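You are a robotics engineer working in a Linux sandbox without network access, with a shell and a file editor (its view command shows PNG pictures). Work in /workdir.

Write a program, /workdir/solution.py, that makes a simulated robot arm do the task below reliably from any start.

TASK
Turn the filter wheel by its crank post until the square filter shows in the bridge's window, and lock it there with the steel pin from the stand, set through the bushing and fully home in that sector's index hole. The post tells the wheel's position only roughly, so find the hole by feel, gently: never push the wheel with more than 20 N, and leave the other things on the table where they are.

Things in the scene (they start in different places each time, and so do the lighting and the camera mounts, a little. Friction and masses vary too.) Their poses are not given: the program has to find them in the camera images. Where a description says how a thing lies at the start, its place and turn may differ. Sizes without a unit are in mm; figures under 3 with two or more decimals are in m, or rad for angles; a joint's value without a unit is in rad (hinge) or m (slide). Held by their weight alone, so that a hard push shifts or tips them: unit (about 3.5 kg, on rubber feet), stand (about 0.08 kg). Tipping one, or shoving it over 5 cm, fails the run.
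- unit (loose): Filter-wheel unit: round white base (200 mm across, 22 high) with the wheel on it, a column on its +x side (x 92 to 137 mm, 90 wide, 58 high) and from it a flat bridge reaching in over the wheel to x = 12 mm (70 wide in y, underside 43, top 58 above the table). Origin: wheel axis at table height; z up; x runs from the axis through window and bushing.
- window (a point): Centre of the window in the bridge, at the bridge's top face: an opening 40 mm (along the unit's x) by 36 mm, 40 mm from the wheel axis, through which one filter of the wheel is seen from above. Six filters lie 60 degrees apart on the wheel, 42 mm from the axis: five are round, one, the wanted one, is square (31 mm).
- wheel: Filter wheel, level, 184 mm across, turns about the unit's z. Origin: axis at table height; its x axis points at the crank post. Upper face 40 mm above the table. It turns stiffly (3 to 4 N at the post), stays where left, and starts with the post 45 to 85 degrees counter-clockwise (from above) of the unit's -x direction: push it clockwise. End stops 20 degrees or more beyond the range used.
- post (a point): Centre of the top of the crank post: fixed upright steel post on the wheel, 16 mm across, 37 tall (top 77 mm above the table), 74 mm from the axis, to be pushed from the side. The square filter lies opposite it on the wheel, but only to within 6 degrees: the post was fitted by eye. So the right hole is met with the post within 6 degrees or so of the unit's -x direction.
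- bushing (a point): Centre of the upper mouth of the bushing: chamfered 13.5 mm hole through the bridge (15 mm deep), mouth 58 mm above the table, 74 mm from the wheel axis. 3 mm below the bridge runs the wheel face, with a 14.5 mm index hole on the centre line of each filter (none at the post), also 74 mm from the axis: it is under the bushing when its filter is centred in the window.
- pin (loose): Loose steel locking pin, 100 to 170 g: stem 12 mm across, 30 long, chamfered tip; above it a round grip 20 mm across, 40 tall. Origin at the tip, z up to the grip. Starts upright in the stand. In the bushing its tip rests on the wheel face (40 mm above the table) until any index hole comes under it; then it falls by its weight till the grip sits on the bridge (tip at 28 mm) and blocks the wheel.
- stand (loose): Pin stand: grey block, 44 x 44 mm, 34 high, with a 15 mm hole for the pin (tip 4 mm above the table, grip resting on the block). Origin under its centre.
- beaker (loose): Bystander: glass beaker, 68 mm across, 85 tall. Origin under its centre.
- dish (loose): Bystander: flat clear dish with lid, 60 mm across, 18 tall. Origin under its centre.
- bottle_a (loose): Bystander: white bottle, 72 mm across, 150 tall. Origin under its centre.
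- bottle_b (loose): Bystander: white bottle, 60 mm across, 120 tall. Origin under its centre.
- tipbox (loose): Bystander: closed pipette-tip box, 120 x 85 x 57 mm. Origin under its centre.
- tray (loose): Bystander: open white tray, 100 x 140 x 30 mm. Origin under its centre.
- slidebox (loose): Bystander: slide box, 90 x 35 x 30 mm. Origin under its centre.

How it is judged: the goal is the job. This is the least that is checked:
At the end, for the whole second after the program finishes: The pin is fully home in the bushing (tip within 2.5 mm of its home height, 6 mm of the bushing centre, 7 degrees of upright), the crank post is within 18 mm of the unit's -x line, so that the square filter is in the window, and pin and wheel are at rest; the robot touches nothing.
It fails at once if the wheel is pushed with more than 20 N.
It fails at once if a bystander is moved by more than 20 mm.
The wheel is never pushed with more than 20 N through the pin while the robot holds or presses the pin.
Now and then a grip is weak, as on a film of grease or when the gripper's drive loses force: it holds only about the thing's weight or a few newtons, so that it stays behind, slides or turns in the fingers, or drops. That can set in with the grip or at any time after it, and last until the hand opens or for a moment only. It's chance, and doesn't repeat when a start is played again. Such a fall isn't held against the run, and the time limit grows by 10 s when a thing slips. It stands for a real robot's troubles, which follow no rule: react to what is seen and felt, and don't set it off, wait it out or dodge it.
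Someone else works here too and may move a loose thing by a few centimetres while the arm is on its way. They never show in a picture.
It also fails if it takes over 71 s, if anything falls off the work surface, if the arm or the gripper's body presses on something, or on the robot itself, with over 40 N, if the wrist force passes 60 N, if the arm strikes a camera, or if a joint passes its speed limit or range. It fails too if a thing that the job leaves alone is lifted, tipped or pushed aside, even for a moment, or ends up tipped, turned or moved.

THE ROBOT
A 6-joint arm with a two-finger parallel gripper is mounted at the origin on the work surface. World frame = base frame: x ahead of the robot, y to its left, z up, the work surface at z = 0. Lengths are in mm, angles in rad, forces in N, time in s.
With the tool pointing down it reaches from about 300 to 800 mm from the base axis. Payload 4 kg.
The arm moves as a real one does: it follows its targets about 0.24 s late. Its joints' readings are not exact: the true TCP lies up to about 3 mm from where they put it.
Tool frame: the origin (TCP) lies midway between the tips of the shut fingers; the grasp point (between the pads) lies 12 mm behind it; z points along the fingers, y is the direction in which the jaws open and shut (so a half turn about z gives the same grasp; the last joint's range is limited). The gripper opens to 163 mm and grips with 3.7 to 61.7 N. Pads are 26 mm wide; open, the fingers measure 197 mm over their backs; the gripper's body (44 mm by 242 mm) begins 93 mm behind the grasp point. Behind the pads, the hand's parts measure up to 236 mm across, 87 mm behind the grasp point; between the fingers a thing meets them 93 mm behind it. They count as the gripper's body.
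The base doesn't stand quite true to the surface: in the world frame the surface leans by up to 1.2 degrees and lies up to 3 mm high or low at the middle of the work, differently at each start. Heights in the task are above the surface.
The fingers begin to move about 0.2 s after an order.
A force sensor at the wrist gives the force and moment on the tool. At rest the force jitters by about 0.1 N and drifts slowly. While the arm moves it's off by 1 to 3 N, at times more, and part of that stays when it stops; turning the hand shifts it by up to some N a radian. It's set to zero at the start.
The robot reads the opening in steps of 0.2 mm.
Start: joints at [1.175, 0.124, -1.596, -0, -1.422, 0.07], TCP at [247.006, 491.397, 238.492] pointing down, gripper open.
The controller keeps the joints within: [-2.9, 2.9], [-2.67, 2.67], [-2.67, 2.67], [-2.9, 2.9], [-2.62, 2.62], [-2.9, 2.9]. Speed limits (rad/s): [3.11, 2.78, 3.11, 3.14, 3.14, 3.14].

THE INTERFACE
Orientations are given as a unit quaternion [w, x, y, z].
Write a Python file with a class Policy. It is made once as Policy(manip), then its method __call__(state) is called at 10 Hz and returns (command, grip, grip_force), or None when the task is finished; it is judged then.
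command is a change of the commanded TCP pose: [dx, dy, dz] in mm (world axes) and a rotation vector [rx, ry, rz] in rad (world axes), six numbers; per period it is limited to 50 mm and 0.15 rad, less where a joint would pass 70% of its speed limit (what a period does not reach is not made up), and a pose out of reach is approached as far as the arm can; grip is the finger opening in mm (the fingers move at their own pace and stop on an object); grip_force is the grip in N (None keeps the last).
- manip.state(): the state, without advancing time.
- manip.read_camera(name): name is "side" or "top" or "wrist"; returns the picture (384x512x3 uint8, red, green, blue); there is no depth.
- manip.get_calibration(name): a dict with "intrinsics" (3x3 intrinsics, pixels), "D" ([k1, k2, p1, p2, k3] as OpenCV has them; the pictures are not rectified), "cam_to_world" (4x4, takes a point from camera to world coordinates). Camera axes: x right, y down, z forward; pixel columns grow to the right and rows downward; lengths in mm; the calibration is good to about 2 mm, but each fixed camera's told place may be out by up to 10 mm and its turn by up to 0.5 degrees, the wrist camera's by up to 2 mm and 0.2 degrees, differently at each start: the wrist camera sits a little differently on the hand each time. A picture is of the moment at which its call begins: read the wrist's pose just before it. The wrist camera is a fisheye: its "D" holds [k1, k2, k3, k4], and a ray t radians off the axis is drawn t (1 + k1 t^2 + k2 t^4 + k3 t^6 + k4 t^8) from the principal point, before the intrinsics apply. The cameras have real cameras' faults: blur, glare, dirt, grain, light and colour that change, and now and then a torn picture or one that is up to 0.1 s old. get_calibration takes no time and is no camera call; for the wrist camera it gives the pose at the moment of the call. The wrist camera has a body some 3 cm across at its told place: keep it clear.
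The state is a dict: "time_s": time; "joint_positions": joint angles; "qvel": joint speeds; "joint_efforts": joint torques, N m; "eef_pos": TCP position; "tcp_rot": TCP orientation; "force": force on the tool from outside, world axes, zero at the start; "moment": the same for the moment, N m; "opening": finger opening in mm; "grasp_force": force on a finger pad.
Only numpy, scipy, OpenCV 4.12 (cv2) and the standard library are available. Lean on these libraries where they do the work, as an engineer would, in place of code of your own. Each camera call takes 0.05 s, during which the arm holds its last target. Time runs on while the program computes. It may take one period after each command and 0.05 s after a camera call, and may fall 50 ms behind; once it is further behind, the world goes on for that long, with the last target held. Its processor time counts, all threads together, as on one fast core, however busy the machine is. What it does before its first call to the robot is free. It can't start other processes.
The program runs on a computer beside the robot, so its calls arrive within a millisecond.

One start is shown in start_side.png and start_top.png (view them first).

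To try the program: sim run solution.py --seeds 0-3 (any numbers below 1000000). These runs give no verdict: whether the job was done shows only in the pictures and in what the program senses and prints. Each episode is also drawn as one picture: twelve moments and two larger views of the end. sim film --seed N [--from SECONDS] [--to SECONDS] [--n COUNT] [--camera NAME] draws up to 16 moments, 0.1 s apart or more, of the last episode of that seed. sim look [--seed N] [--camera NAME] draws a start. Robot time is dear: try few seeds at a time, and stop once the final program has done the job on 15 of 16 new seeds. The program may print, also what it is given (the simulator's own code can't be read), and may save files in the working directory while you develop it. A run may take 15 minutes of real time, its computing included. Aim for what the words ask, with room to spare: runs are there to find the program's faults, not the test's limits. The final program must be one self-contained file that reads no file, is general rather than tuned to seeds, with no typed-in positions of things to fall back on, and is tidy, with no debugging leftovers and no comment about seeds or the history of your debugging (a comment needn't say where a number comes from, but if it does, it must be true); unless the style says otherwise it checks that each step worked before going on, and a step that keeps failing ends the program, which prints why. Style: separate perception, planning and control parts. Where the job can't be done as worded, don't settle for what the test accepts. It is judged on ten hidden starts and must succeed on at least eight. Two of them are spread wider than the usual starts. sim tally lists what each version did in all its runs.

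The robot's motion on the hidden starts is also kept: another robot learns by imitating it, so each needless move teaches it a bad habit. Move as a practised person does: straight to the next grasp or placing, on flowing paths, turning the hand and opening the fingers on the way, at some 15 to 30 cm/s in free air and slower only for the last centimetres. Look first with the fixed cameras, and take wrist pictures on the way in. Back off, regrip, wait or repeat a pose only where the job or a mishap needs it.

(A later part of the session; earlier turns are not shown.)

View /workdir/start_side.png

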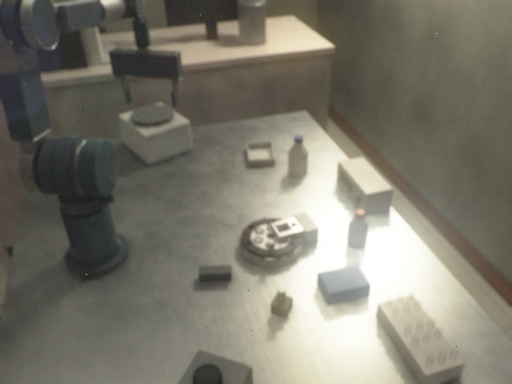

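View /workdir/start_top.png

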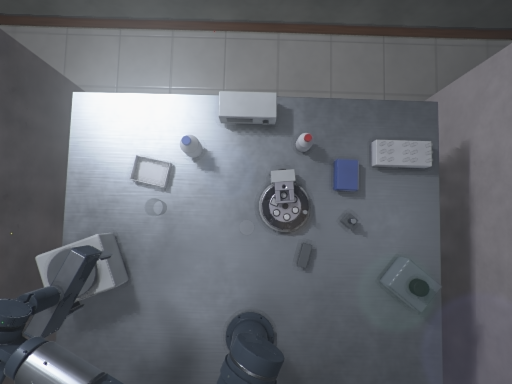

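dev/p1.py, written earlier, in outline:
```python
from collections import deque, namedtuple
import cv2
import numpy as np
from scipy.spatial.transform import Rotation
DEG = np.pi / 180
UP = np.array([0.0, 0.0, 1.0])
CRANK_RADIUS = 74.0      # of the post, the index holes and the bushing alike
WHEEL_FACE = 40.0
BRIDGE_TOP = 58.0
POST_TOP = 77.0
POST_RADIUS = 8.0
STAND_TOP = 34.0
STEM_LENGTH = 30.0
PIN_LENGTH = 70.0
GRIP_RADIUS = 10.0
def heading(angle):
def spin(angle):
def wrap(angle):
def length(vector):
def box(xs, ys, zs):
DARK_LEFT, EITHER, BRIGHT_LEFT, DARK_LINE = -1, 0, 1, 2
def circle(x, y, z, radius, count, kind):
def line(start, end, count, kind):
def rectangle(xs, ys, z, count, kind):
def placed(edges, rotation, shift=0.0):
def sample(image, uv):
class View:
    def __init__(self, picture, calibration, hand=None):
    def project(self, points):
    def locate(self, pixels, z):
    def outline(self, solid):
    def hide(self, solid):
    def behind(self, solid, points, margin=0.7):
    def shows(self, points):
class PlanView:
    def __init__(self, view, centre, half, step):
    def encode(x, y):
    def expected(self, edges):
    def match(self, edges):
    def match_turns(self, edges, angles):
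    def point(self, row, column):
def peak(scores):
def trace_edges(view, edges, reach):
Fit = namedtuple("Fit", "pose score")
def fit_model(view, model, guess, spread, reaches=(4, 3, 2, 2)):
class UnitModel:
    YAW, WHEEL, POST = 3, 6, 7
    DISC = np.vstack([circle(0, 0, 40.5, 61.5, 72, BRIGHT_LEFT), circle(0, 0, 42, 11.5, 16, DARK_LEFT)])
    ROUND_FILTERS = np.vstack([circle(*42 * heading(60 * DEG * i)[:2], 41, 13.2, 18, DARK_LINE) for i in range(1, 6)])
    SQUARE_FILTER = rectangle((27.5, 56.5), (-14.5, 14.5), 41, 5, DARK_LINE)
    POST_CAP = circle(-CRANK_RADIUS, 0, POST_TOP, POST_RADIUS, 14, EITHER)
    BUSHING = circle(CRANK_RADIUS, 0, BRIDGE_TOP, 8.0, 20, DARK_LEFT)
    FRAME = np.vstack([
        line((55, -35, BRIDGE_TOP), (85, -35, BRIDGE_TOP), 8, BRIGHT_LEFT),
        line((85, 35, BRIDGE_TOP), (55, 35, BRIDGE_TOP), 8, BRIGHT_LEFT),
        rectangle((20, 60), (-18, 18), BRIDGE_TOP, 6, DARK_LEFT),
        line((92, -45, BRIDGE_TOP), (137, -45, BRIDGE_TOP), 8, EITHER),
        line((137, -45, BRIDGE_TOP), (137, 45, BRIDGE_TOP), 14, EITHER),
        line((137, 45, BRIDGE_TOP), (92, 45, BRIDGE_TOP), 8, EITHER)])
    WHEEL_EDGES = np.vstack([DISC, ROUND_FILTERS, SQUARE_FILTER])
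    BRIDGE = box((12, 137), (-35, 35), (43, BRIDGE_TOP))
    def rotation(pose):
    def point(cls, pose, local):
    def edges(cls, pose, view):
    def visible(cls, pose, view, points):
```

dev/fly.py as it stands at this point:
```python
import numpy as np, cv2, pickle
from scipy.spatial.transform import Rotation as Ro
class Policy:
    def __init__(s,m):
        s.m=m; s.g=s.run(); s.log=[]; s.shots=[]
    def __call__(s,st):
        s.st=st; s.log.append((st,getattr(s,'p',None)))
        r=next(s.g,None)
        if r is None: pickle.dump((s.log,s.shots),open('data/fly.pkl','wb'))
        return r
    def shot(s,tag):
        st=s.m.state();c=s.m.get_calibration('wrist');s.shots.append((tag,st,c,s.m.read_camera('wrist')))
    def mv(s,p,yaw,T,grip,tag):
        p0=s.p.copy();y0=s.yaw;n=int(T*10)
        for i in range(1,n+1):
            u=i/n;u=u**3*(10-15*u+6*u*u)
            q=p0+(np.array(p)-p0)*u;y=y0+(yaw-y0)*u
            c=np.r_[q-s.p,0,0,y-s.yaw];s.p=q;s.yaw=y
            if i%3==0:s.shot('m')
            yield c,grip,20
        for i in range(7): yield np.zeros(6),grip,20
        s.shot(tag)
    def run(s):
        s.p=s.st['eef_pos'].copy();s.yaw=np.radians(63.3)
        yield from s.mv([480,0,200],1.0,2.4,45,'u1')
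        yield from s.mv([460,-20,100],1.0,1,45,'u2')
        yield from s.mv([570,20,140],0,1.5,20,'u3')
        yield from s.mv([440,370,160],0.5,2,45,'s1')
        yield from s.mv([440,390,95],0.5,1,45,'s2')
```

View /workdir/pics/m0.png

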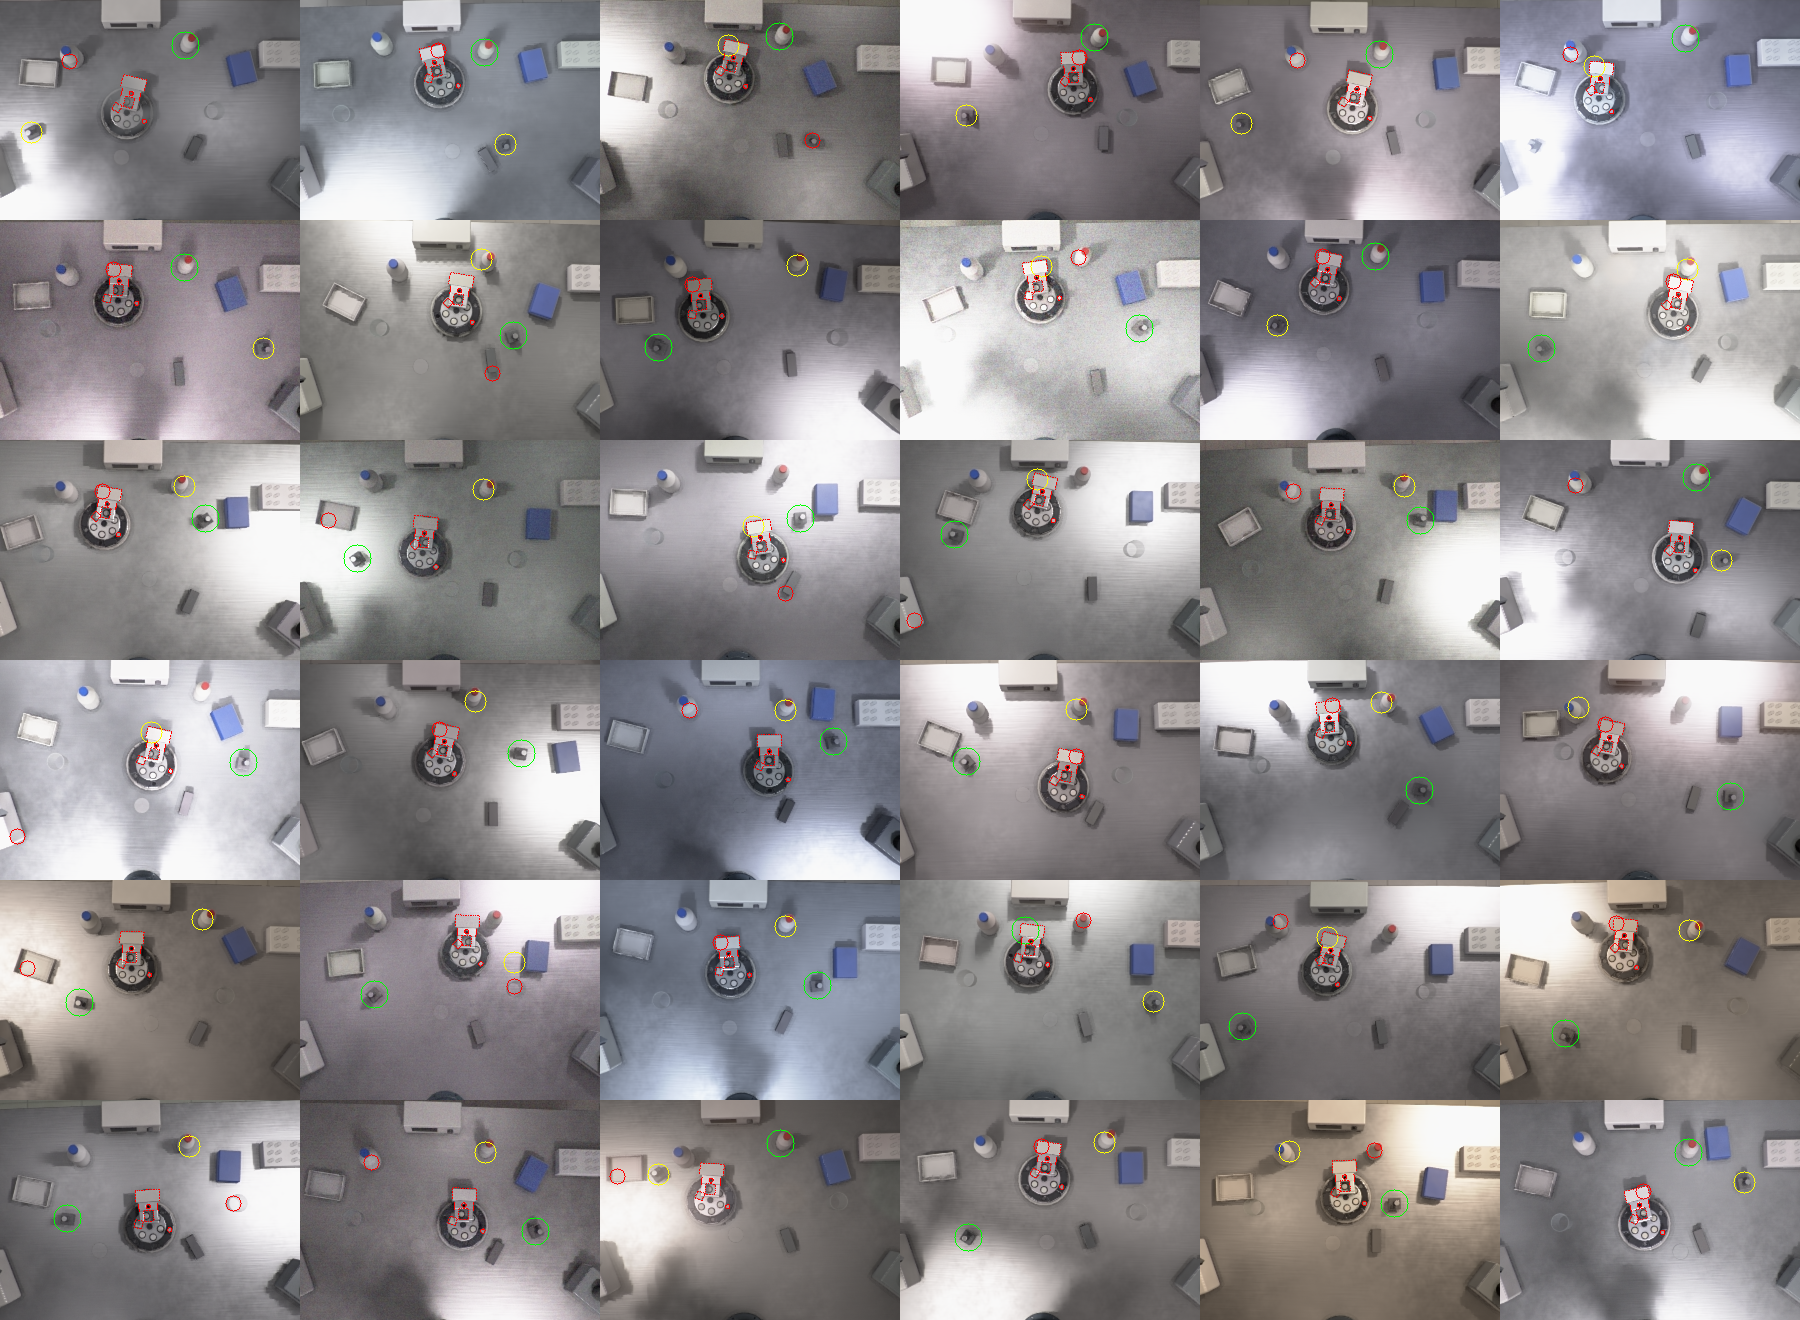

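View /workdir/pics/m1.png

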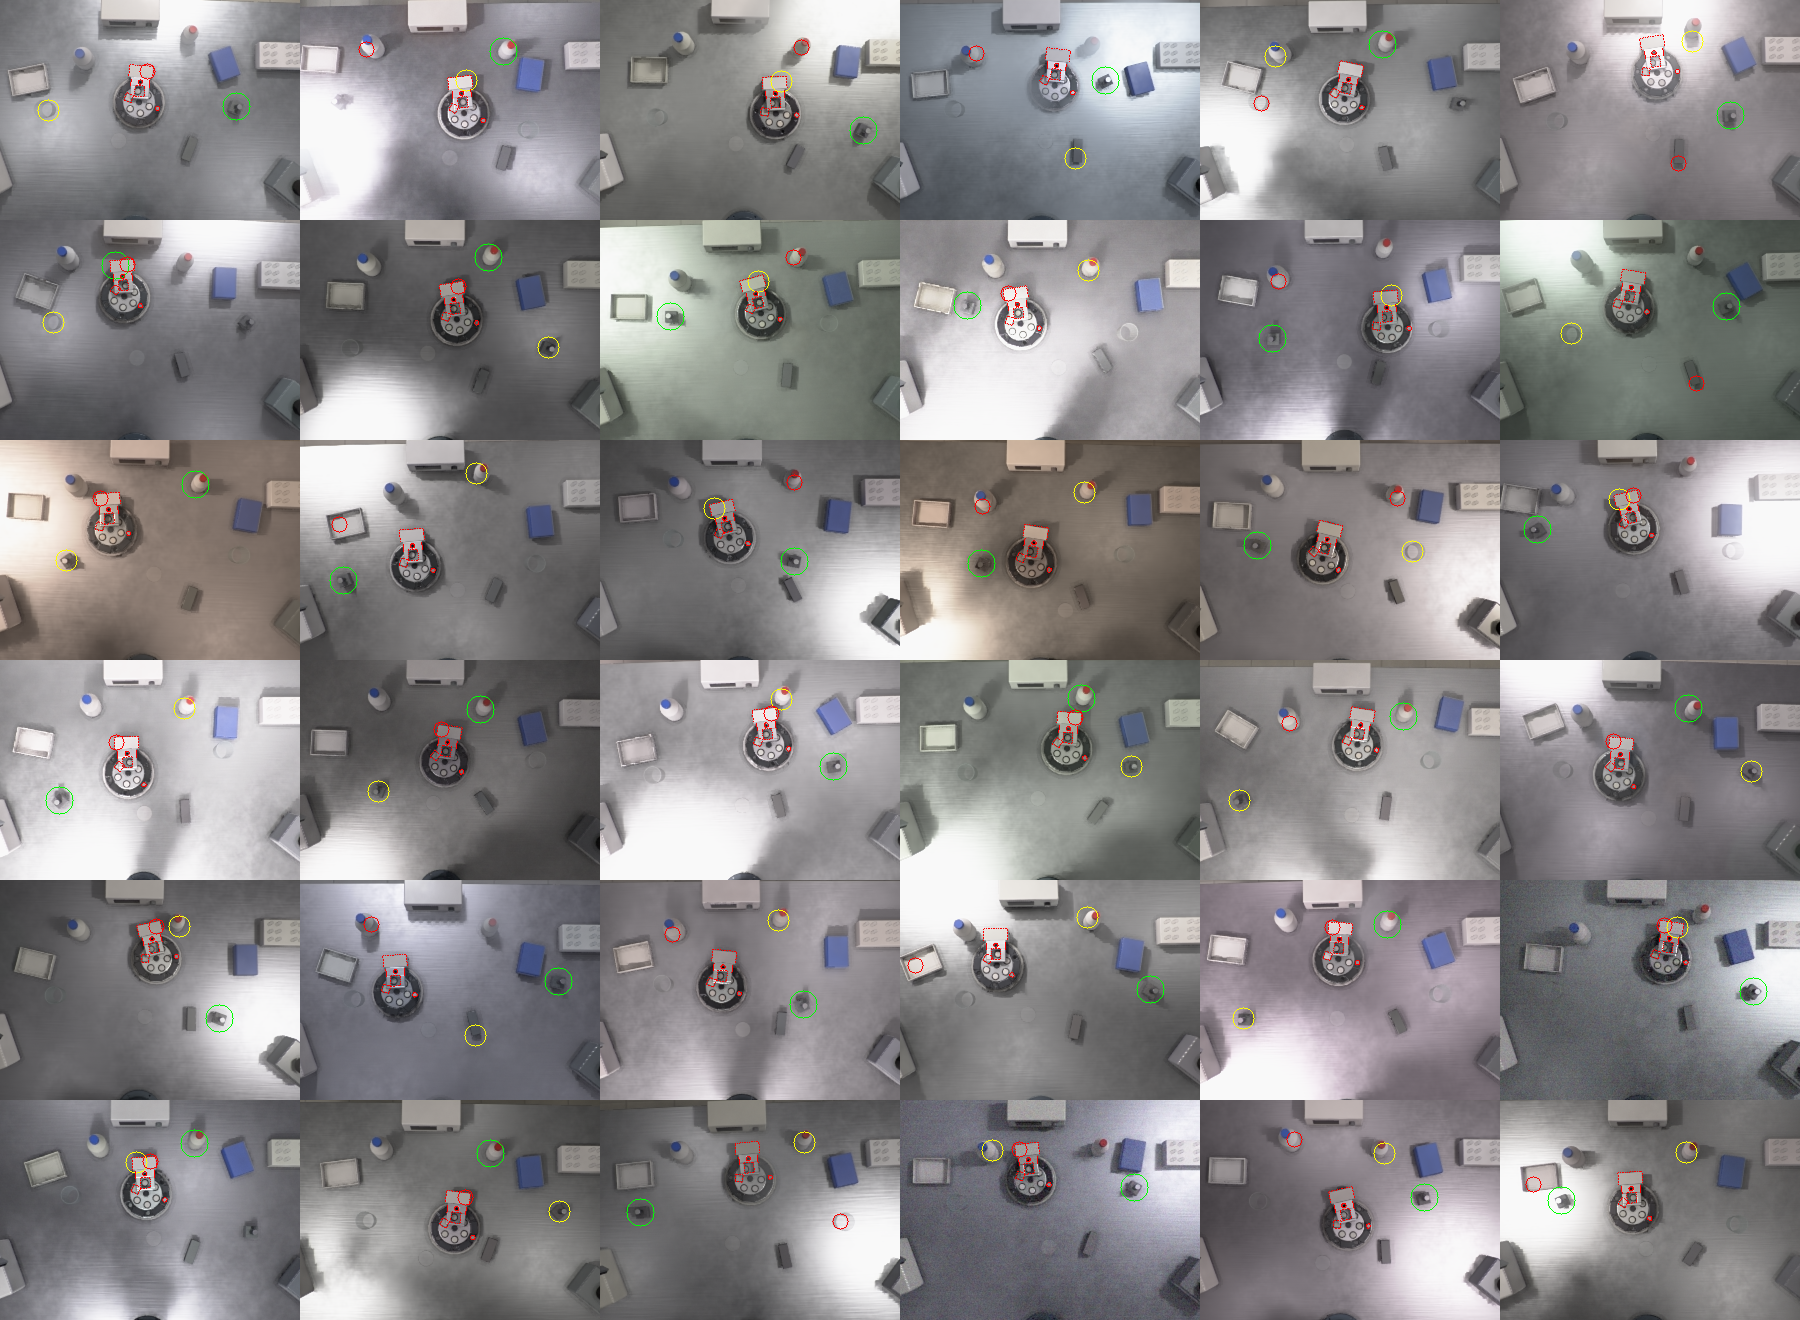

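```bash
cd /workdir; cat > dev/t2.py <<'E'
import sys,pickle,time;sys.path.insert(0,'dev')
from p1 import *
np.set_printoptions(precision=2,suppress=True,linewidth=150)
d=pickle.load(open('data/p0.pkl','rb'));cal=d['top'][0]
out=[];mar=[]
def coloured(v):
    rgb=cv2.GaussianBlur(v.picture.astype(np.float32),(0,0),1)
    rgb/=np.median(rgb[::4,::4].reshape(-1,3),0)
    r,g,b=cv2.split(rgb);tot=r+g+b+.3
    res=[]
    for name,m in (('b',(b-np.maximum(r,g))/tot>.06),('r',(r-np.maximum(b,g))/tot>.06)):
        n,lab,st,cen=cv2.connectedComponentsWithStats(m.astype('u1'))
        for i in range(1,n):
            P=v.locate(cen[i],120)[0]
            if st[i,4]>15 and 250<np.hypot(*P[:2])<950 and P[0]>200: res.append((name,int(st[i,4]),cen[i],P))
    return res
for s in range(72):
    im=cv2.imread(f'looks/top_{s}.png');v=View(im[...,::-1].copy(),cal);t=time.time()
    u=UnitModel.search(v,np.array([550.,0,0]),300,2.5,np.arange(-60,60,1.5)*DEG,np.arange(25,105,1.5)*DEG)
    col=coloured(v)
    v.hide(UnitModel.point(u,cylinder(0*UP,40*UP,104)));v.hide(UnitModel.point(u,box((80,140),(-48,48),(0,58))))
    for n,a,c,P in col:
        if a<200:
            h=150 if n=='b' else 120;P=v.locate(c,h)[0];v.hide(cylinder(P*[1,1,0],P,30))
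    pl,b,p,y=StandModel.scores(v,np.array([500.,0,0]),480,2.5);t2=time.time()
    near=cv2.GaussianBlur(pl.grey,(0,0),6);far=cv2.medianBlur(pl.grey.astype('u1'),51)
    dk=(far-near);dk=dk/(abs(dk)+8)
    sc=b+p*.8+.4*dk
    g=(np.arange(len(sc))-pl.count)*2.5;X,Y=np.meshgrid(500+g,g);R=np.hypot(X,Y)
    sc[(R<280)|(R>820)|(X<200)|(pl.clear<1)]=-1
    big=cv2.resize(im,None,fx=1,fy=1);txt=[]
    for k in range(3):
        r,c=peak(sc);P=pl.point(r,c);txt.append([round(float(x[r,c]),2) for x in (sc,b,p,dk)]);cv2.circle(sc,(int(c),int(r)),16,-1,-1)
        cv2.circle(big,tuple(v.project(P).astype(int)),14-3*k,[(0,255,0),(0,255,255),(0,0,255)][k],1)
    print(s,round(txt[0][0]-txt[1][0],2),txt[:2],[(n,a) for n,a,*_ in col])
    out.append(big[100:300,110:410])
cv2.imwrite(f'pics/m0.png',cv2.resize(np.vstack([np.hstack(out[8*i:8*i+8]) for i in range(9)]),None,fx=.8,fy=.8,interpolation=cv2.INTER_AREA))
E
OMP_NUM_THREADS=1 python3 dev/t2.py
```

View /workdir/pics/m0.png

```text
0 0.48 [[1.38, 0.42, 0.74, 0.9], [0.9, 0.33, 0.3, 0.81]] [('b', 88), ('b', 820), ('r', 67)]
1 0.58 [[1.46, 0.5, 0.84, 0.73], [0.88, 0.31, 0.37, 0.67]] [('b', 78), ('b', 779), ('r', 69)]
2 0.39 [[1.29, 0.34, 0.82, 0.75], [0.9, 0.31, 0.42, 0.64]] [('b', 83), ('b', 813), ('r', 59)]
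3 0.43 [[1.3, 0.36, 0.78, 0.78], [0.87, 0.25, 0.51, 0.53]] [('b', 30), ('b', 786), ('r', 62)]
4 0.27 [[1.24, 0.37, 0.74, 0.72], [0.97, 0.3, 0.41, 0.84]] [('b', 80), ('b', 781), ('r', 64)]
5 0.14 [[1.06, 0.41, 0.4, 0.84], [0.92, 0.34, 0.31, 0.8]] [('b', 75), ('b', 827), ('r', 60)]
6 0.43 [[1.29, 0.39, 0.73, 0.8], [0.86, 0.32, 0.28, 0.78]] [('b', 84), ('b', 787), ('r', 67)]
7 0.42 [[1.41, 0.43, 0.84, 0.76], [0.99, 0.45, 0.23, 0.87]] [('b', 75), ('b', 842), ('r', 62)]
8 0.23 [[1.27, 0.33, 0.82, 0.71], [1.04, 0.4, 0.4, 0.81]] [('b', 79), ('b', 781), ('r', 65)]
9 0.42 [[1.36, 0.35, 0.84, 0.86], [0.94, 0.23, 0.51, 0.77]] [('b', 78), ('b', 759), ('r', 58)]
10 0.53 [[1.39, 0.43, 0.84, 0.71], [0.86, 0.36, 0.24, 0.75]] [('b', 79), ('b', 785), ('r', 65)]
11 0.37 [[1.37, 0.46, 0.77, 0.72], [1.0, 0.21, 0.62, 0.73]] [('b', 76), ('b', 739), ('r', 48)]
12 0.62 [[1.61, 0.59, 0.85, 0.87], [0.99, 0.46, 0.22, 0.89]] [('b', 80), ('b', 704), ('r', 57)]
13 0.71 [[1.58, 0.57, 0.81, 0.92], [0.87, 0.37, 0.22, 0.81]] [('b', 78), ('b', 756), ('r', 62)]
14 0.6 [[1.48, 0.41, 0.9, 0.88], [0.88, 0.33, 0.28, 0.81]] [('b', 79), ('b', 619), ('r', 48)]
15 0.45 [[1.43, 0.42, 0.88, 0.79], [0.98, 0.4, 0.29, 0.84]] [('b', 89), ('b', 650), ('r', 49)]
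16 0.39 [[1.4, 0.39, 0.85, 0.8], [1.01, 0.26, 0.57, 0.76]] [('b', 83), ('b', 743), ('r', 62)]
17 0.31 [[1.3, 0.35, 0.84, 0.7], [0.99, 0.48, 0.25, 0.78]] [('b', 83), ('b', 831), ('r', 71)]
18 0.43 [[1.36, 0.38, 0.81, 0.84], [0.93, 0.3, 0.38, 0.82]] [('b', 80), ('b', 756), ('r', 54)]
19 0.6 [[1.54, 0.5, 0.86, 0.9], [0.94, 0.46, 0.18, 0.83]] [('b', 69), ('b', 512), ('r', 58)]
20 0.23 [[1.27, 0.42, 0.67, 0.8], [1.04, 0.47, 0.27, 0.87]] [('b', 810), ('b', 82), ('b', 20), ('r', 60)]
21 0.57 [[1.61, 0.56, 0.89, 0.84], [1.04, 0.38, 0.38, 0.9]] [('b', 65), ('b', 798), ('r', 60)]
22 0.55 [[1.45, 0.47, 0.85, 0.75], [0.9, 0.26, 0.39, 0.81]] [('b', 71), ('b', 835), ('r', 62)]
23 0.4 [[1.32, 0.37, 0.8, 0.76], [0.92, 0.13, 0.59, 0.8]] [('b', 71), ('b', 535)]
24 0.73 [[1.64, 0.57, 0.89, 0.89], [0.91, 0.3, 0.33, 0.87]] [('b', 76), ('b', 792), ('r', 62)]
25 0.52 [[1.33, 0.37, 0.8, 0.8], [0.81, 0.2, 0.39, 0.75]] [('b', 72), ('b', 632), ('r', 43)]
26 0.55 [[1.49, 0.49, 0.85, 0.82], [0.94, 0.4, 0.28, 0.79]] [('b', 73), ('b', 731), ('r', 69)]
27 0.17 [[1.18, 0.29, 0.73, 0.76], [1.01, 0.36, 0.42, 0.78]] [('b', 78), ('b', 759), ('b', 53), ('r', 55)]
28 0.36 [[1.38, 0.44, 0.83, 0.7], [1.02, 0.3, 0.45, 0.89]] [('b', 76), ('b', 689), ('r', 54)]
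29 0.49 [[1.37, 0.44, 0.79, 0.75], [0.88, 0.25, 0.52, 0.53]] [('b', 62), ('b', 812), ('r', 65)]
30 0.52 [[1.51, 0.5, 0.87, 0.78], [0.99, 0.34, 0.41, 0.81]] [('b', 89), ('b', 766), ('r', 60)]
31 0.3 [[1.3, 0.39, 0.74, 0.81], [1.0, 0.44, 0.27, 0.85]] [('b', 91), ('b', 777), ('b', 16), ('r', 61)]
32 0.5 [[1.33, 0.34, 0.83, 0.82], [0.83, 0.35, 0.24, 0.73]] [('b', 71), ('b', 819), ('r', 65)]
33 0.58 [[1.57, 0.62, 0.76, 0.85], [0.99, 0.38, 0.38, 0.75]] [('b', 90), ('b', 840), ('b', 21), ('r', 66)]
34 0.51 [[1.52, 0.48, 0.87, 0.85], [1.01, 0.16, 0.64, 0.85]] [('b', 82), ('b', 739), ('r', 54)]
35 0.35 [[1.3, 0.38, 0.75, 0.81], [0.95, 0.37, 0.32, 0.82]] [('b', 780), ('b', 94), ('r', 64)]
36 0.28 [[1.14, 0.29, 0.69, 0.75], [0.86, 0.33, 0.23, 0.86]] [('b', 744), ('b', 66), ('r', 26)]
37 0.07 [[1.02, 0.23, 0.59, 0.78], [0.95, 0.33, 0.36, 0.81]] [('b', 83), ('b', 831), ('r', 70)]
38 0.6 [[1.43, 0.48, 0.77, 0.83], [0.83, 0.24, 0.36, 0.74]] [('b', 77), ('b', 680), ('r', 49)]
39 0.58 [[1.63, 0.58, 0.87, 0.9], [1.05, 0.45, 0.34, 0.82]] [('b', 73), ('b', 637)]
40 0.31 [[1.26, 0.29, 0.84, 0.76], [0.95, 0.31, 0.36, 0.87]] [('b', 78), ('b', 766), ('r', 67)]
41 0.27 [[1.35, 0.41, 0.79, 0.79], [1.08, 0.51, 0.3, 0.84]] [('b', 748), ('b', 83)]
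42 0.19 [[1.07, 0.26, 0.64, 0.74], [0.88, 0.42, 0.2, 0.74]] [('b', 93), ('b', 729), ('r', 30)]
43 0.6 [[1.42, 0.41, 0.86, 0.8], [0.82, 0.27, 0.37, 0.63]] [('b', 90), ('b', 838), ('r', 76)]
44 0.62 [[1.57, 0.51, 0.88, 0.9], [0.95, 0.27, 0.51, 0.68]] [('b', 65), ('b', 765), ('r', 60)]
45 0.25 [[1.21, 0.39, 0.63, 0.79], [0.96, 0.46, 0.28, 0.69]] [('b', 78), ('b', 786), ('r', 67)]
46 0.4 [[1.2, 0.51, 0.64, 0.43], [0.8, 0.27, 0.25, 0.82]] [('b', 78), ('b', 768), ('r', 64)]
47 0.16 [[1.19, 0.28, 0.79, 0.69], [1.03, 0.35, 0.49, 0.72]] [('b', 23), ('b', 813), ('r', 64)]
48 0.56 [[1.41, 0.37, 0.87, 0.88], [0.85, 0.3, 0.3, 0.77]] [('b', 72), ('b', 819), ('r', 63)]
49 0.41 [[1.36, 0.42, 0.78, 0.78], [0.95, 0.31, 0.43, 0.76]] [('b', 68), ('b', 799), ('r', 62)]
50 0.6 [[1.63, 0.57, 0.9, 0.83], [1.03, 0.35, 0.43, 0.85]] [('b', 101), ('b', 826), ('b', 28), ('r', 58)]
51 0.59 [[1.39, 0.49, 0.73, 0.78], [0.8, 0.22, 0.34, 0.75]] [('b', 85), ('b', 812), ('r', 72)]
52 0.34 [[1.39, 0.42, 0.86, 0.71], [1.05, 0.37, 0.42, 0.88]] [('b', 78), ('b', 747), ('r', 60)]
53 0.42 [[1.34, 0.36, 0.86, 0.75], [0.92, 0.41, 0.21, 0.86]] [('b', 83), ('b', 324), ('r', 61)]
54 0.49 [[1.5, 0.47, 0.84, 0.88], [1.01, 0.29, 0.51, 0.78]] [('b', 77), ('b', 716), ('r', 58)]
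55 0.33 [[1.21, 0.36, 0.69, 0.73], [0.88, 0.37, 0.25, 0.76]] [('b', 80), ('b', 743), ('r', 58)]
56 0.58 [[1.49, 0.45, 0.88, 0.84], [0.91, 0.41, 0.21, 0.83]] [('b', 78), ('b', 745), ('r', 64)]
57 0.51 [[1.41, 0.43, 0.86, 0.73], [0.9, 0.32, 0.33, 0.78]] [('b', 75), ('b', 772), ('r', 66)]
58 0.19 [[1.25, 0.4, 0.68, 0.77], [1.06, 0.29, 0.54, 0.84]] [('b', 790), ('b', 81), ('r', 64)]
59 0.46 [[1.27, 0.35, 0.77, 0.75], [0.81, 0.24, 0.42, 0.61]] [('b', 65), ('b', 826), ('r', 61)]
60 0.66 [[1.61, 0.61, 0.82, 0.88], [0.95, 0.38, 0.31, 0.81]] [('b', 82), ('b', 698), ('r', 63)]
61 0.19 [[1.17, 0.33, 0.7, 0.72], [0.98, 0.35, 0.43, 0.73]] [('b', 68), ('b', 793), ('r', 20)]
62 0.61 [[1.44, 0.45, 0.83, 0.81], [0.83, 0.3, 0.31, 0.71]] [('b', 75), ('b', 753), ('r', 66)]
63 0.14 [[1.21, 0.38, 0.74, 0.59], [1.07, 0.44, 0.39, 0.8]] [('b', 72), ('b', 802), ('r', 62)]
64 0.57 [[1.46, 0.48, 0.79, 0.87], [0.89, 0.44, 0.16, 0.82]] [('b', 83), ('b', 826), ('r', 57)]
65 0.48 [[1.38, 0.42, 0.74, 0.91], [0.9, 0.22, 0.4, 0.88]] [('b', 82), ('b', 774), ('b', 21), ('r', 66)]
66 0.15 [[1.11, 0.34, 0.61, 0.72], [0.96, 0.45, 0.24, 0.78]] [('b', 89), ('b', 852), ('b', 18), ('r', 64)]
67 0.39 [[1.28, 0.32, 0.82, 0.76], [0.89, 0.22, 0.56, 0.55]] [('b', 95), ('b', 852), ('b', 99), ('r', 64)]
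68 0.49 [[1.43, 0.46, 0.83, 0.76], [0.94, 0.37, 0.31, 0.81]] [('b', 95), ('b', 832), ('r', 58)]
69 0.53 [[1.41, 0.42, 0.8, 0.86], [0.88, 0.21, 0.47, 0.74]] [('b', 711), ('b', 70), ('r', 53)]
70 0.47 [[1.53, 0.53, 0.82, 0.88], [1.06, 0.27, 0.55, 0.88]] [('b', 91), ('b', 805), ('r', 56)]
71 0.6 [[1.55, 0.54, 0.82, 0.91], [0.95, 0.25, 0.42, 0.89]] [('b', 70), ('b', 787), ('r', 63)]
```

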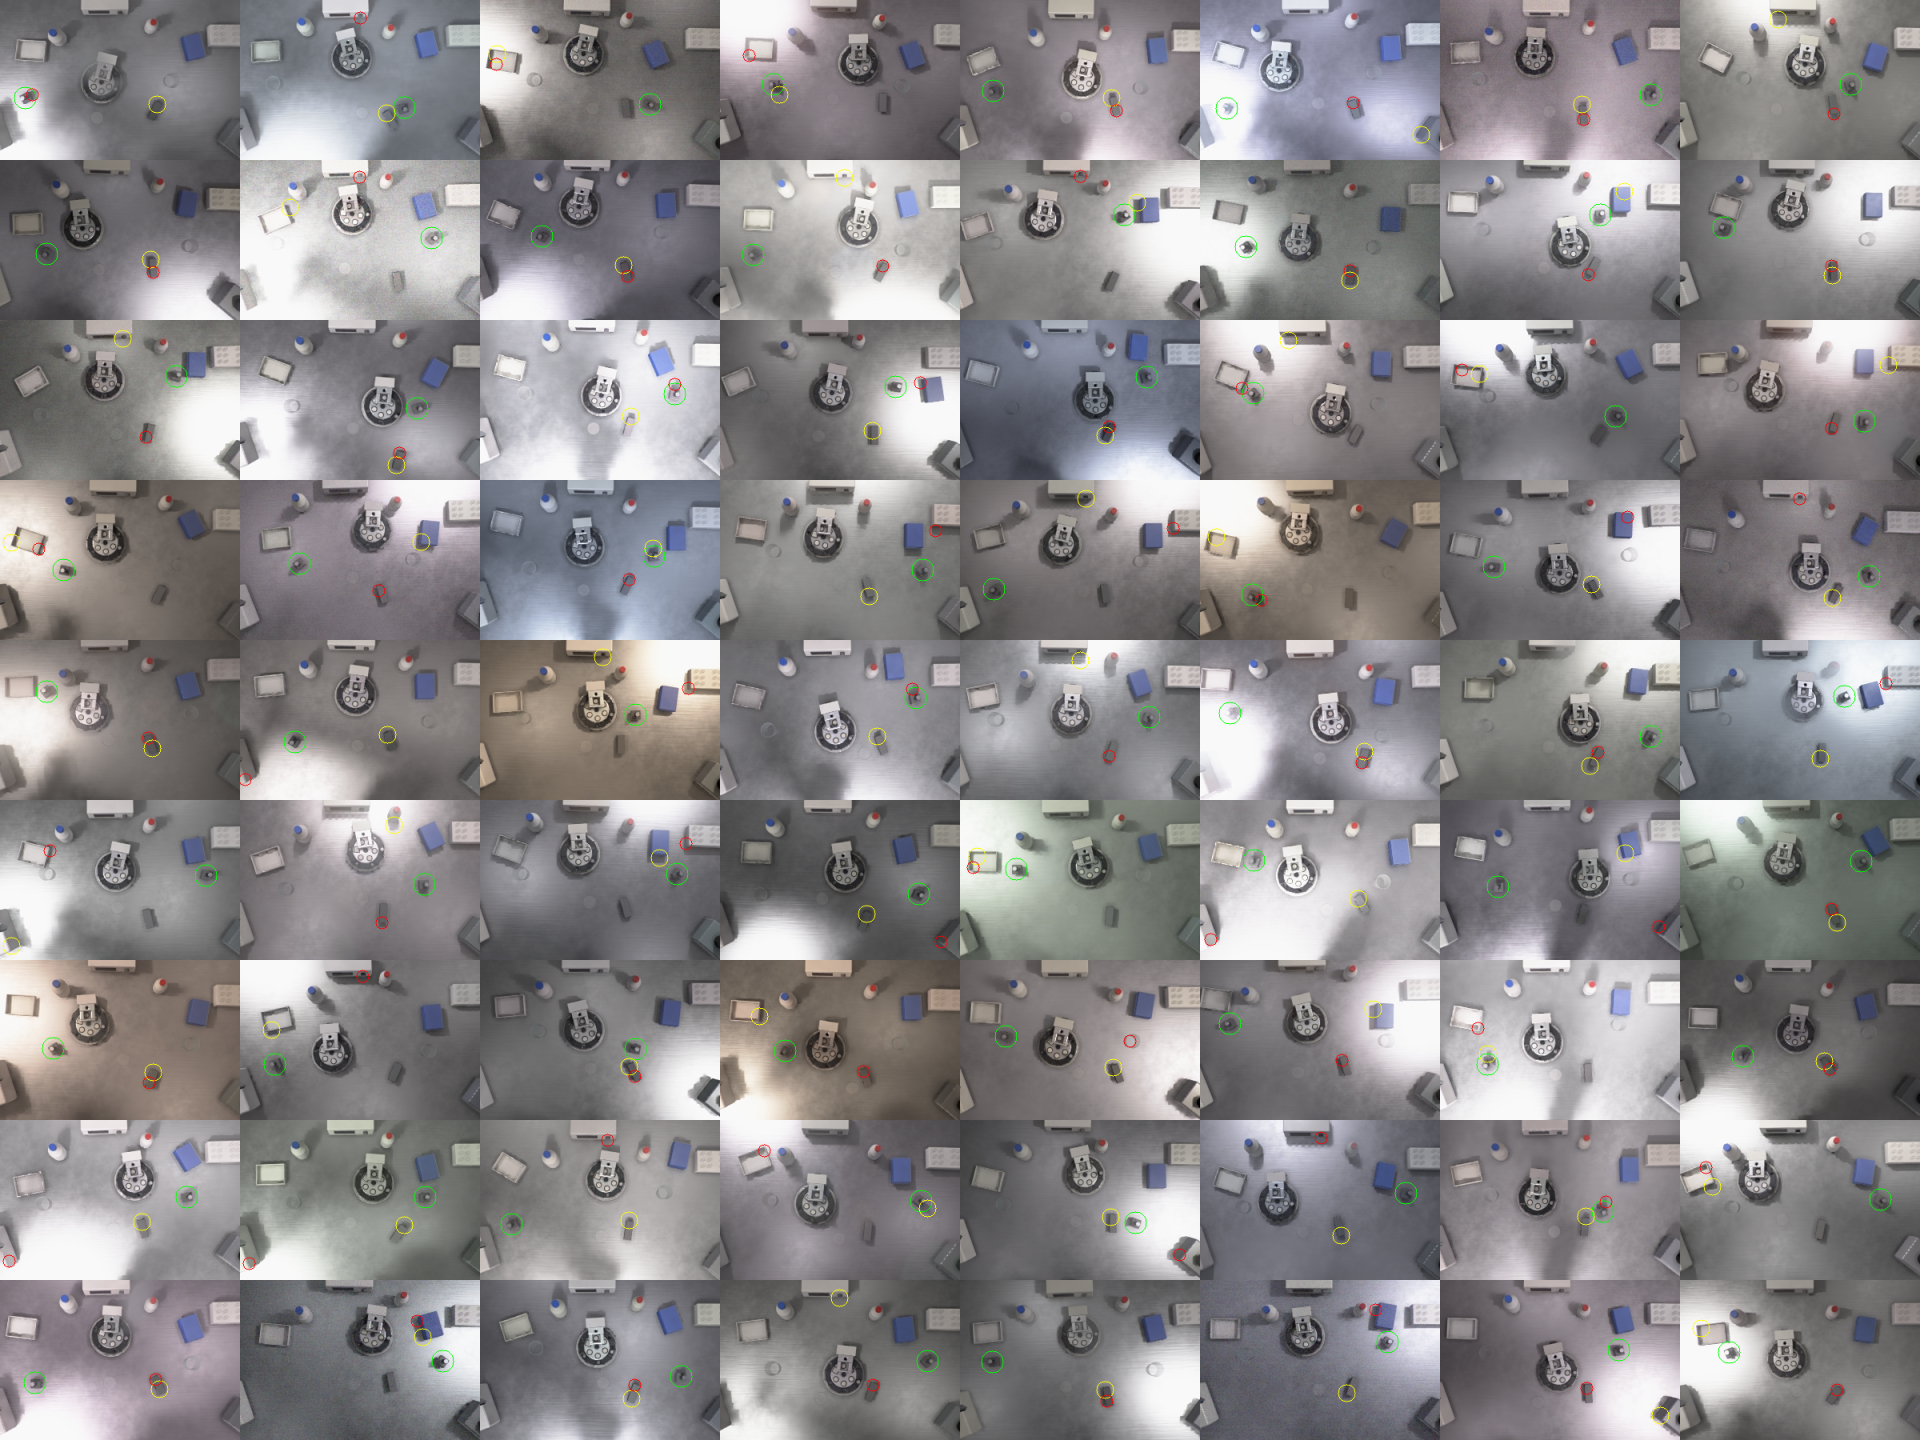

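```bash
cd /workdir; cat > dev/vis.py <<'E'
import numpy as np,cv2
def draw(v,model,pose,half=None,size=500,col=(0,0,255)):
    e=model.edges(pose,v);vis=model.visible(pose,v,e[:,:3])&v.shows(e[:,:3]);uv=v.project(e[:,:3])
    c=(uv.min(0)+uv.max(0))/2;half=half or np.ptp(uv,axis=0).max()/2+8;k=size/2/half
    M=np.array([[k,0,size/2-k*c[0]],[0,k,size/2-k*c[1]]])
    im=cv2.warpAffine(v.picture[...,::-1].copy(),M,(size,size),flags=cv2.INTER_CUBIC)
    for q,s in zip(uv@M[:,:2].T+M[:,2],vis):
        if s:cv2.circle(im,tuple((q*8).round().astype(int)),10,col,-1,cv2.LINE_AA,3)
    return im
def label(im,t):
    cv2.putText(im,t,(3,14),0,.45,(0,0,0),3);cv2.putText(im,t,(3,14),0,.45,(0,255,255),1);return im
def sheet(ims,n,path):
    ims=list(ims)
    while len(ims)%n:ims.append(ims[0]*0)
    cv2.imwrite(path,np.vstack([np.hstack(ims[i:i+n]) for i in range(0,len(ims),n)]))
E
cat > dev/t3.py <<'E'
import sys,pickle,time;sys.path.insert(0,'dev')
from p1 import *
from vis import *
np.set_printoptions(precision=2,suppress=True,linewidth=150)
class H:
    def __init__(s,st):s.opening=st['opening'];s.p=st['eef_pos'];s.R=Rotation.from_quat(st['tcp_rot'],scalar_first=True).as_matrix()
    def to_world(s,x):return s.p+x@s.R.T
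log,sh=pickle.load(open('data/fly.pkl','rb'))
o=[];V=[]
for tag,st,c,im in sh:
    v=View(im,c,H(st));t=time.time()
    if st['time_s']<9:
        u=UnitModel.search(v,np.array([502.,50,0]),60,2,np.arange(-35,5,1)*DEG,np.arange(55,95,1)*DEG);t1=time.time()
        f=fit_model(v,UnitModel,u,[5,5,5,.1,.015,.015,.1,.05]);t2=time.time()
        print(tag,round(st['time_s'],2),st['eef_pos'],f.pose[:3],f.pose[3:]/DEG,round(f.score,2),round(t1-t,3),round(t2-t1,3))
        if tag!='m':o.append(draw(v,UnitModel,f.pose,size=600));V.append((v,f.pose))
    pl,b,p,y=StandModel.scores(v,np.array([431.,412,0]),60,1.5);r,c=peak(b+p)
    f=fit_model(v,StandModel,[*(pl.point(r,c)-34*UP),y[r,c],0,0],[5,5,5,.2,.7,.7])
    print('      stand',round(st['time_s'],2),pl.point(r,c),round(b[r,c],2),round(p[r,c],2),f.pose,round(f.score,2))
    if tag in('s1','s2','u2'):o.append(draw(v,StandModel,f.pose,size=600))
sheet(o,3,'pics/a.png')
U=UnitModel
for v,p in V:
    e=U.edges(p,v);vis=U.visible(p,v,e[:,:3])&v.shows(e[:,:3]);_,n,off,s=trace_edges(v,e,3)
    i=0
    for nm,k in [('disc',72),('hub',16),('round',90),('sq',20),('post',14),('bush',20),('s1',8),('s2',8),('w-y',6),('w+x',6),('w+y',6),('w-x',6),('c1',8),('c2',14),('c3',8)]:
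        m=vis[i:i+k];print(nm,np.median(off[i:i+k][m]).round(2) if m.any() else None,end='; ');i+=k
    print()
E
OMP_NUM_THREADS=1 python3 dev/t3.py
```

View /workdir/pics/a.png

```text
m 0.2 [246.79 490.94 237.66] [583.84 163.79   1.48] [-28.39  -0.03   0.33  54.55  -1.  ] 0.13 0.014 0.006
      stand 0.2 [425. 403.  34.] 0.34 0.62 [423.63 403.3    1.68   0.49  -0.16  -0.54] 0.58
m 0.55 [250.68 482.77 237.52] [589.26 173.73   4.09] [ 4.75  0.72 -0.05 70.5  -8.  ] 0.12 0.012 0.006
      stand 0.55 [425. 403.  34.] 0.34 0.58 [423.81 403.33   1.11   0.48  -0.25  -0.65] 0.56
m 0.9 [271.38 441.49 234.81] [493.72 110.5    0.6 ] [-17.15   0.18  -0.09  88.    -8.  ] 0.41 0.011 0.005
      stand 0.9 [423.5 401.5  34. ] 0.31 0.76 [423.38 402.31  -0.48   0.36  -0.07  -0.02] 0.5
m 1.25 [310.63 360.96 229.11] [475.26 108.99  -0.92] [-16.49   0.08   0.27  82.24  -8.  ] 0.27 0.011 0.005
      stand 1.25 [425. 403.  34.] 0.43 0.83 [423.94 403.37  -1.69   0.45  -0.64  -0.11] 0.56
m 1.6 [362.15 254.16 221.13] [501.76  24.24   0.6 ] [-14.02   0.04   0.44  74.38  -8.  ] 0.71 0.01 0.005
      stand 1.6 [434.  383.5  34. ] 0.49 0.84 [433.87 382.11  -1.33   0.51  -0.54   0.1 ] 0.59
m 1.95 [412.73 145.1  213.  ] [495.96  35.84   0.85] [-13.51   0.58   0.17  73.64  -8.  ] 0.67 0.011 0.005
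      stand 1.95 [425. 391.  34.] 0.54 0.35 [425.28 394.5    0.41   0.44   0.36  -0.16] 0.44
m 2.3 [450.62  59.03 204.83] [493.24  46.2   -0.62] [-13.88   0.93  -0.1   74.83   1.  ] 0.75 0.011 0.006
      stand 2.3 [416.  410.5  34. ] 0.5 0.51 [419.11 414.26  -4.07   0.53   0.02  -0.32] 0.52
m 2.65 [472.89  13.04 201.61] [493.19  47.41  -0.46] [-13.86   1.09   0.46  74.72   4.  ] 0.79 0.012 0.006
      stand 2.65 [416. 418.  34.] 0.37 0.72 [418.35 415.8   -0.67   0.52  -0.26   0.22] 0.63
u1 3.5 [480.16   0.57 200.84] [493.04  47.42  -0.53] [-13.79   0.93   0.38  74.62   3.9 ] 0.81 0.01 0.006
      stand 3.5 [417.5 415.   34. ] 0.43 0.73 [418.51 414.11   1.71   0.51  -0.33   0.13] 0.67
m 3.75 [480.47   0.46 200.79] [492.97  47.54  -0.29] [-13.8    0.91   0.5   74.65   3.98] 0.8 0.011 0.006
      stand 3.75 [417.5 415.   34. ] 0.39 0.72 [418.35 415.09   0.92   0.5   -0.42   0.18] 0.67
m 4.1 [478.29  -2.84 184.69] [491.93  46.83  -4.16] [-14.03   0.75   0.6   75.05   3.73] 0.76 0.01 0.005
      stand 4.1 [414.5 415.   34. ] 0.37 0.72 [417.7  416.35  -0.97   0.52  -0.18  -0.07] 0.6
m 4.45 [467.89 -12.4  136.57] [493.56  47.56  -1.23] [-13.84   1.68   0.54  74.66   4.59] 0.75 0.01 0.006
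      stand 4.45 [417.5 415.   34. ] 0.29 0.63 [418.19 418.46  -1.68   0.5   -0.35  -0.08] 0.55
u2 5.4 [460.34 -19.49 100.99] [493.44  47.79   0.17] [-13.76   0.55   1.21  74.31   3.58] 0.72 0.011 0.006
      stand 5.4 [416. 421.  34.] 0.35 0.65 [418.81 418.74   1.17   0.47  -0.27   0.15] 0.63
m 5.65 [460.24 -19.51 100.8 ] [493.51  47.72   0.14] [-13.75   0.63   1.17  74.29   3.69] 0.72 0.011 0.006
      stand 5.65 [416. 421.  34.] 0.35 0.65 [418.91 418.27   1.45   0.47  -0.26   0.1 ] 0.62
m 6.0 [466.43 -18.82 102.18] [493.75  47.62   0.26] [-13.83   1.2    0.83  74.43   4.52] 0.69 0.011 0.006
      stand 6.0 [414.5 419.5  34. ] 0.33 0.59 [418.92 421.74  -1.29   0.52  -0.16   0.03] 0.49
m 6.35 [492.97  -9.64 111.95] [493.27  46.69   2.33] [-13.63   0.67   0.12  73.47   5.21] 0.7 0.011 0.006
      stand 6.35 [417.5 419.5  34. ] 0.34 0.62 [418.35 420.97  -0.53   0.4   -0.22  -0.12] 0.46
m 6.7 [531.54   4.1  125.66] [492.59  46.59   2.65] [-13.56   0.43  -0.5   75.76  10.03] 0.65 0.012 0.006
      stand 6.7 [413. 424.  34.] 0.15 0.71 [412.26 423.86  -3.01   0.43   0.17  -0.  ] 0.38
m 7.05 [560.68  14.57 135.77] [491.97  46.46   3.34] [-13.31  -0.07  -0.51  75.49  -8.  ] 0.7 0.011 0.005
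      stand 7.05 [416.  419.5  34. ] 0.16 0.54 [411.65 420.58  -0.73   0.45   0.31   0.22] 0.52
u3 7.9 [570.14  20.44 140.77] [492.13  46.07   3.97] [-12.94  -0.04  -0.41  74.19  -7.  ] 0.72 0.01 0.005
      stand 7.9 [464.  419.5  34. ] 0.19 0.28 [463.11 418.09  -2.05   0.45  -0.04  -0.06] 0.16
m 8.15 [570.17  20.63 140.81] [565.51 -35.39  -3.38] [ 0.98 -0.03  0.02 71.54 -4.2 ] 0.11 0.01 0.006
      stand 8.15 [464.  419.5  34. ] 0.19 0.28 [463.12 418.14  -1.98   0.45  -0.06  -0.07] 0.16
m 8.5 [567.71  31.03 141.43] [567.19 -35.54  -3.68] [ 4.26 -0.16 -0.01 68.28  4.23] 0.09 0.01 0.005
      stand 8.5 [459.5 427.   34. ] 0.16 0.28 [457.88 426.84   0.94   0.46  -0.09  -0.02] 0.15
m 8.85 [550.04  76.67 144.27] [491.86  46.35   3.4 ] [-13.23   0.1   -0.49  73.5   -8.  ] 0.66 0.01 0.005
      stand 8.85 [434. 382.  34.] 0.5 0.26 [435.16 384.25   0.42   0.6   -0.31  -0.14] 0.38
      stand 9.2 [428.  392.5  34. ] 0.39 0.4 [427.44 392.18  -2.81   0.43   0.47   0.16] 0.33
      stand 9.55 [420.5 407.5  34. ] 0.4 0.28 [415.56 409.86  -4.49   0.41   0.13   0.08] 0.39
      stand 9.9 [422. 403.  34.] 0.44 0.47 [418.18 406.51  -2.46   0.44  -0.01  -0.38] 0.45
      stand 10.95 [422. 406.  34.] 0.44 0.59 [418.98 404.69   2.28   0.5    0.29   0.31] 0.62
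      stand 11.2 [417.5 404.5  34. ] 0.45 0.61 [418.51 404.61   0.7    0.49   0.2    0.25] 0.61
      stand 11.55 [417.5 403.   34. ] 0.43 0.49 [417.86 404.67  -1.15   0.49   0.32   0.13] 0.62
      stand 11.9 [434. 397.  34.] 0.35 0.34 [433.46 397.49  -2.59   0.65   0.36   0.37] 0.31
      stand 12.85 [437. 394.  34.] 0.36 0.23 [437.5  393.73  -3.18   0.51   0.5    0.65] 0.27
disc -0.0; hub -0.08; round 0.38; sq 0.29; post 0.25; bush 0.32; s1 -0.61; s2 -0.28; w-y 0.16; w+x 0.12; w+y 0.13; w-x 0.24; c1 -0.1; c2 -0.03; c3 -0.19; 
disc 0.17; hub -0.22; round 0.47; sq 0.39; post 0.02; bush 0.24; s1 -0.52; s2 -0.66; w-y -0.03; w+x -0.15; w+y 0.52; w-x 0.33; c1 -0.12; c2 0.02; c3 -0.25; 
disc -0.25; hub None; round -0.29; sq 0.22; post None; bush 0.57; s1 -0.3; s2 -0.51; w-y 0.72; w+x -0.12; w+y None; w-x 0.14; c1 -0.03; c2 -0.32; c3 0.42;
```

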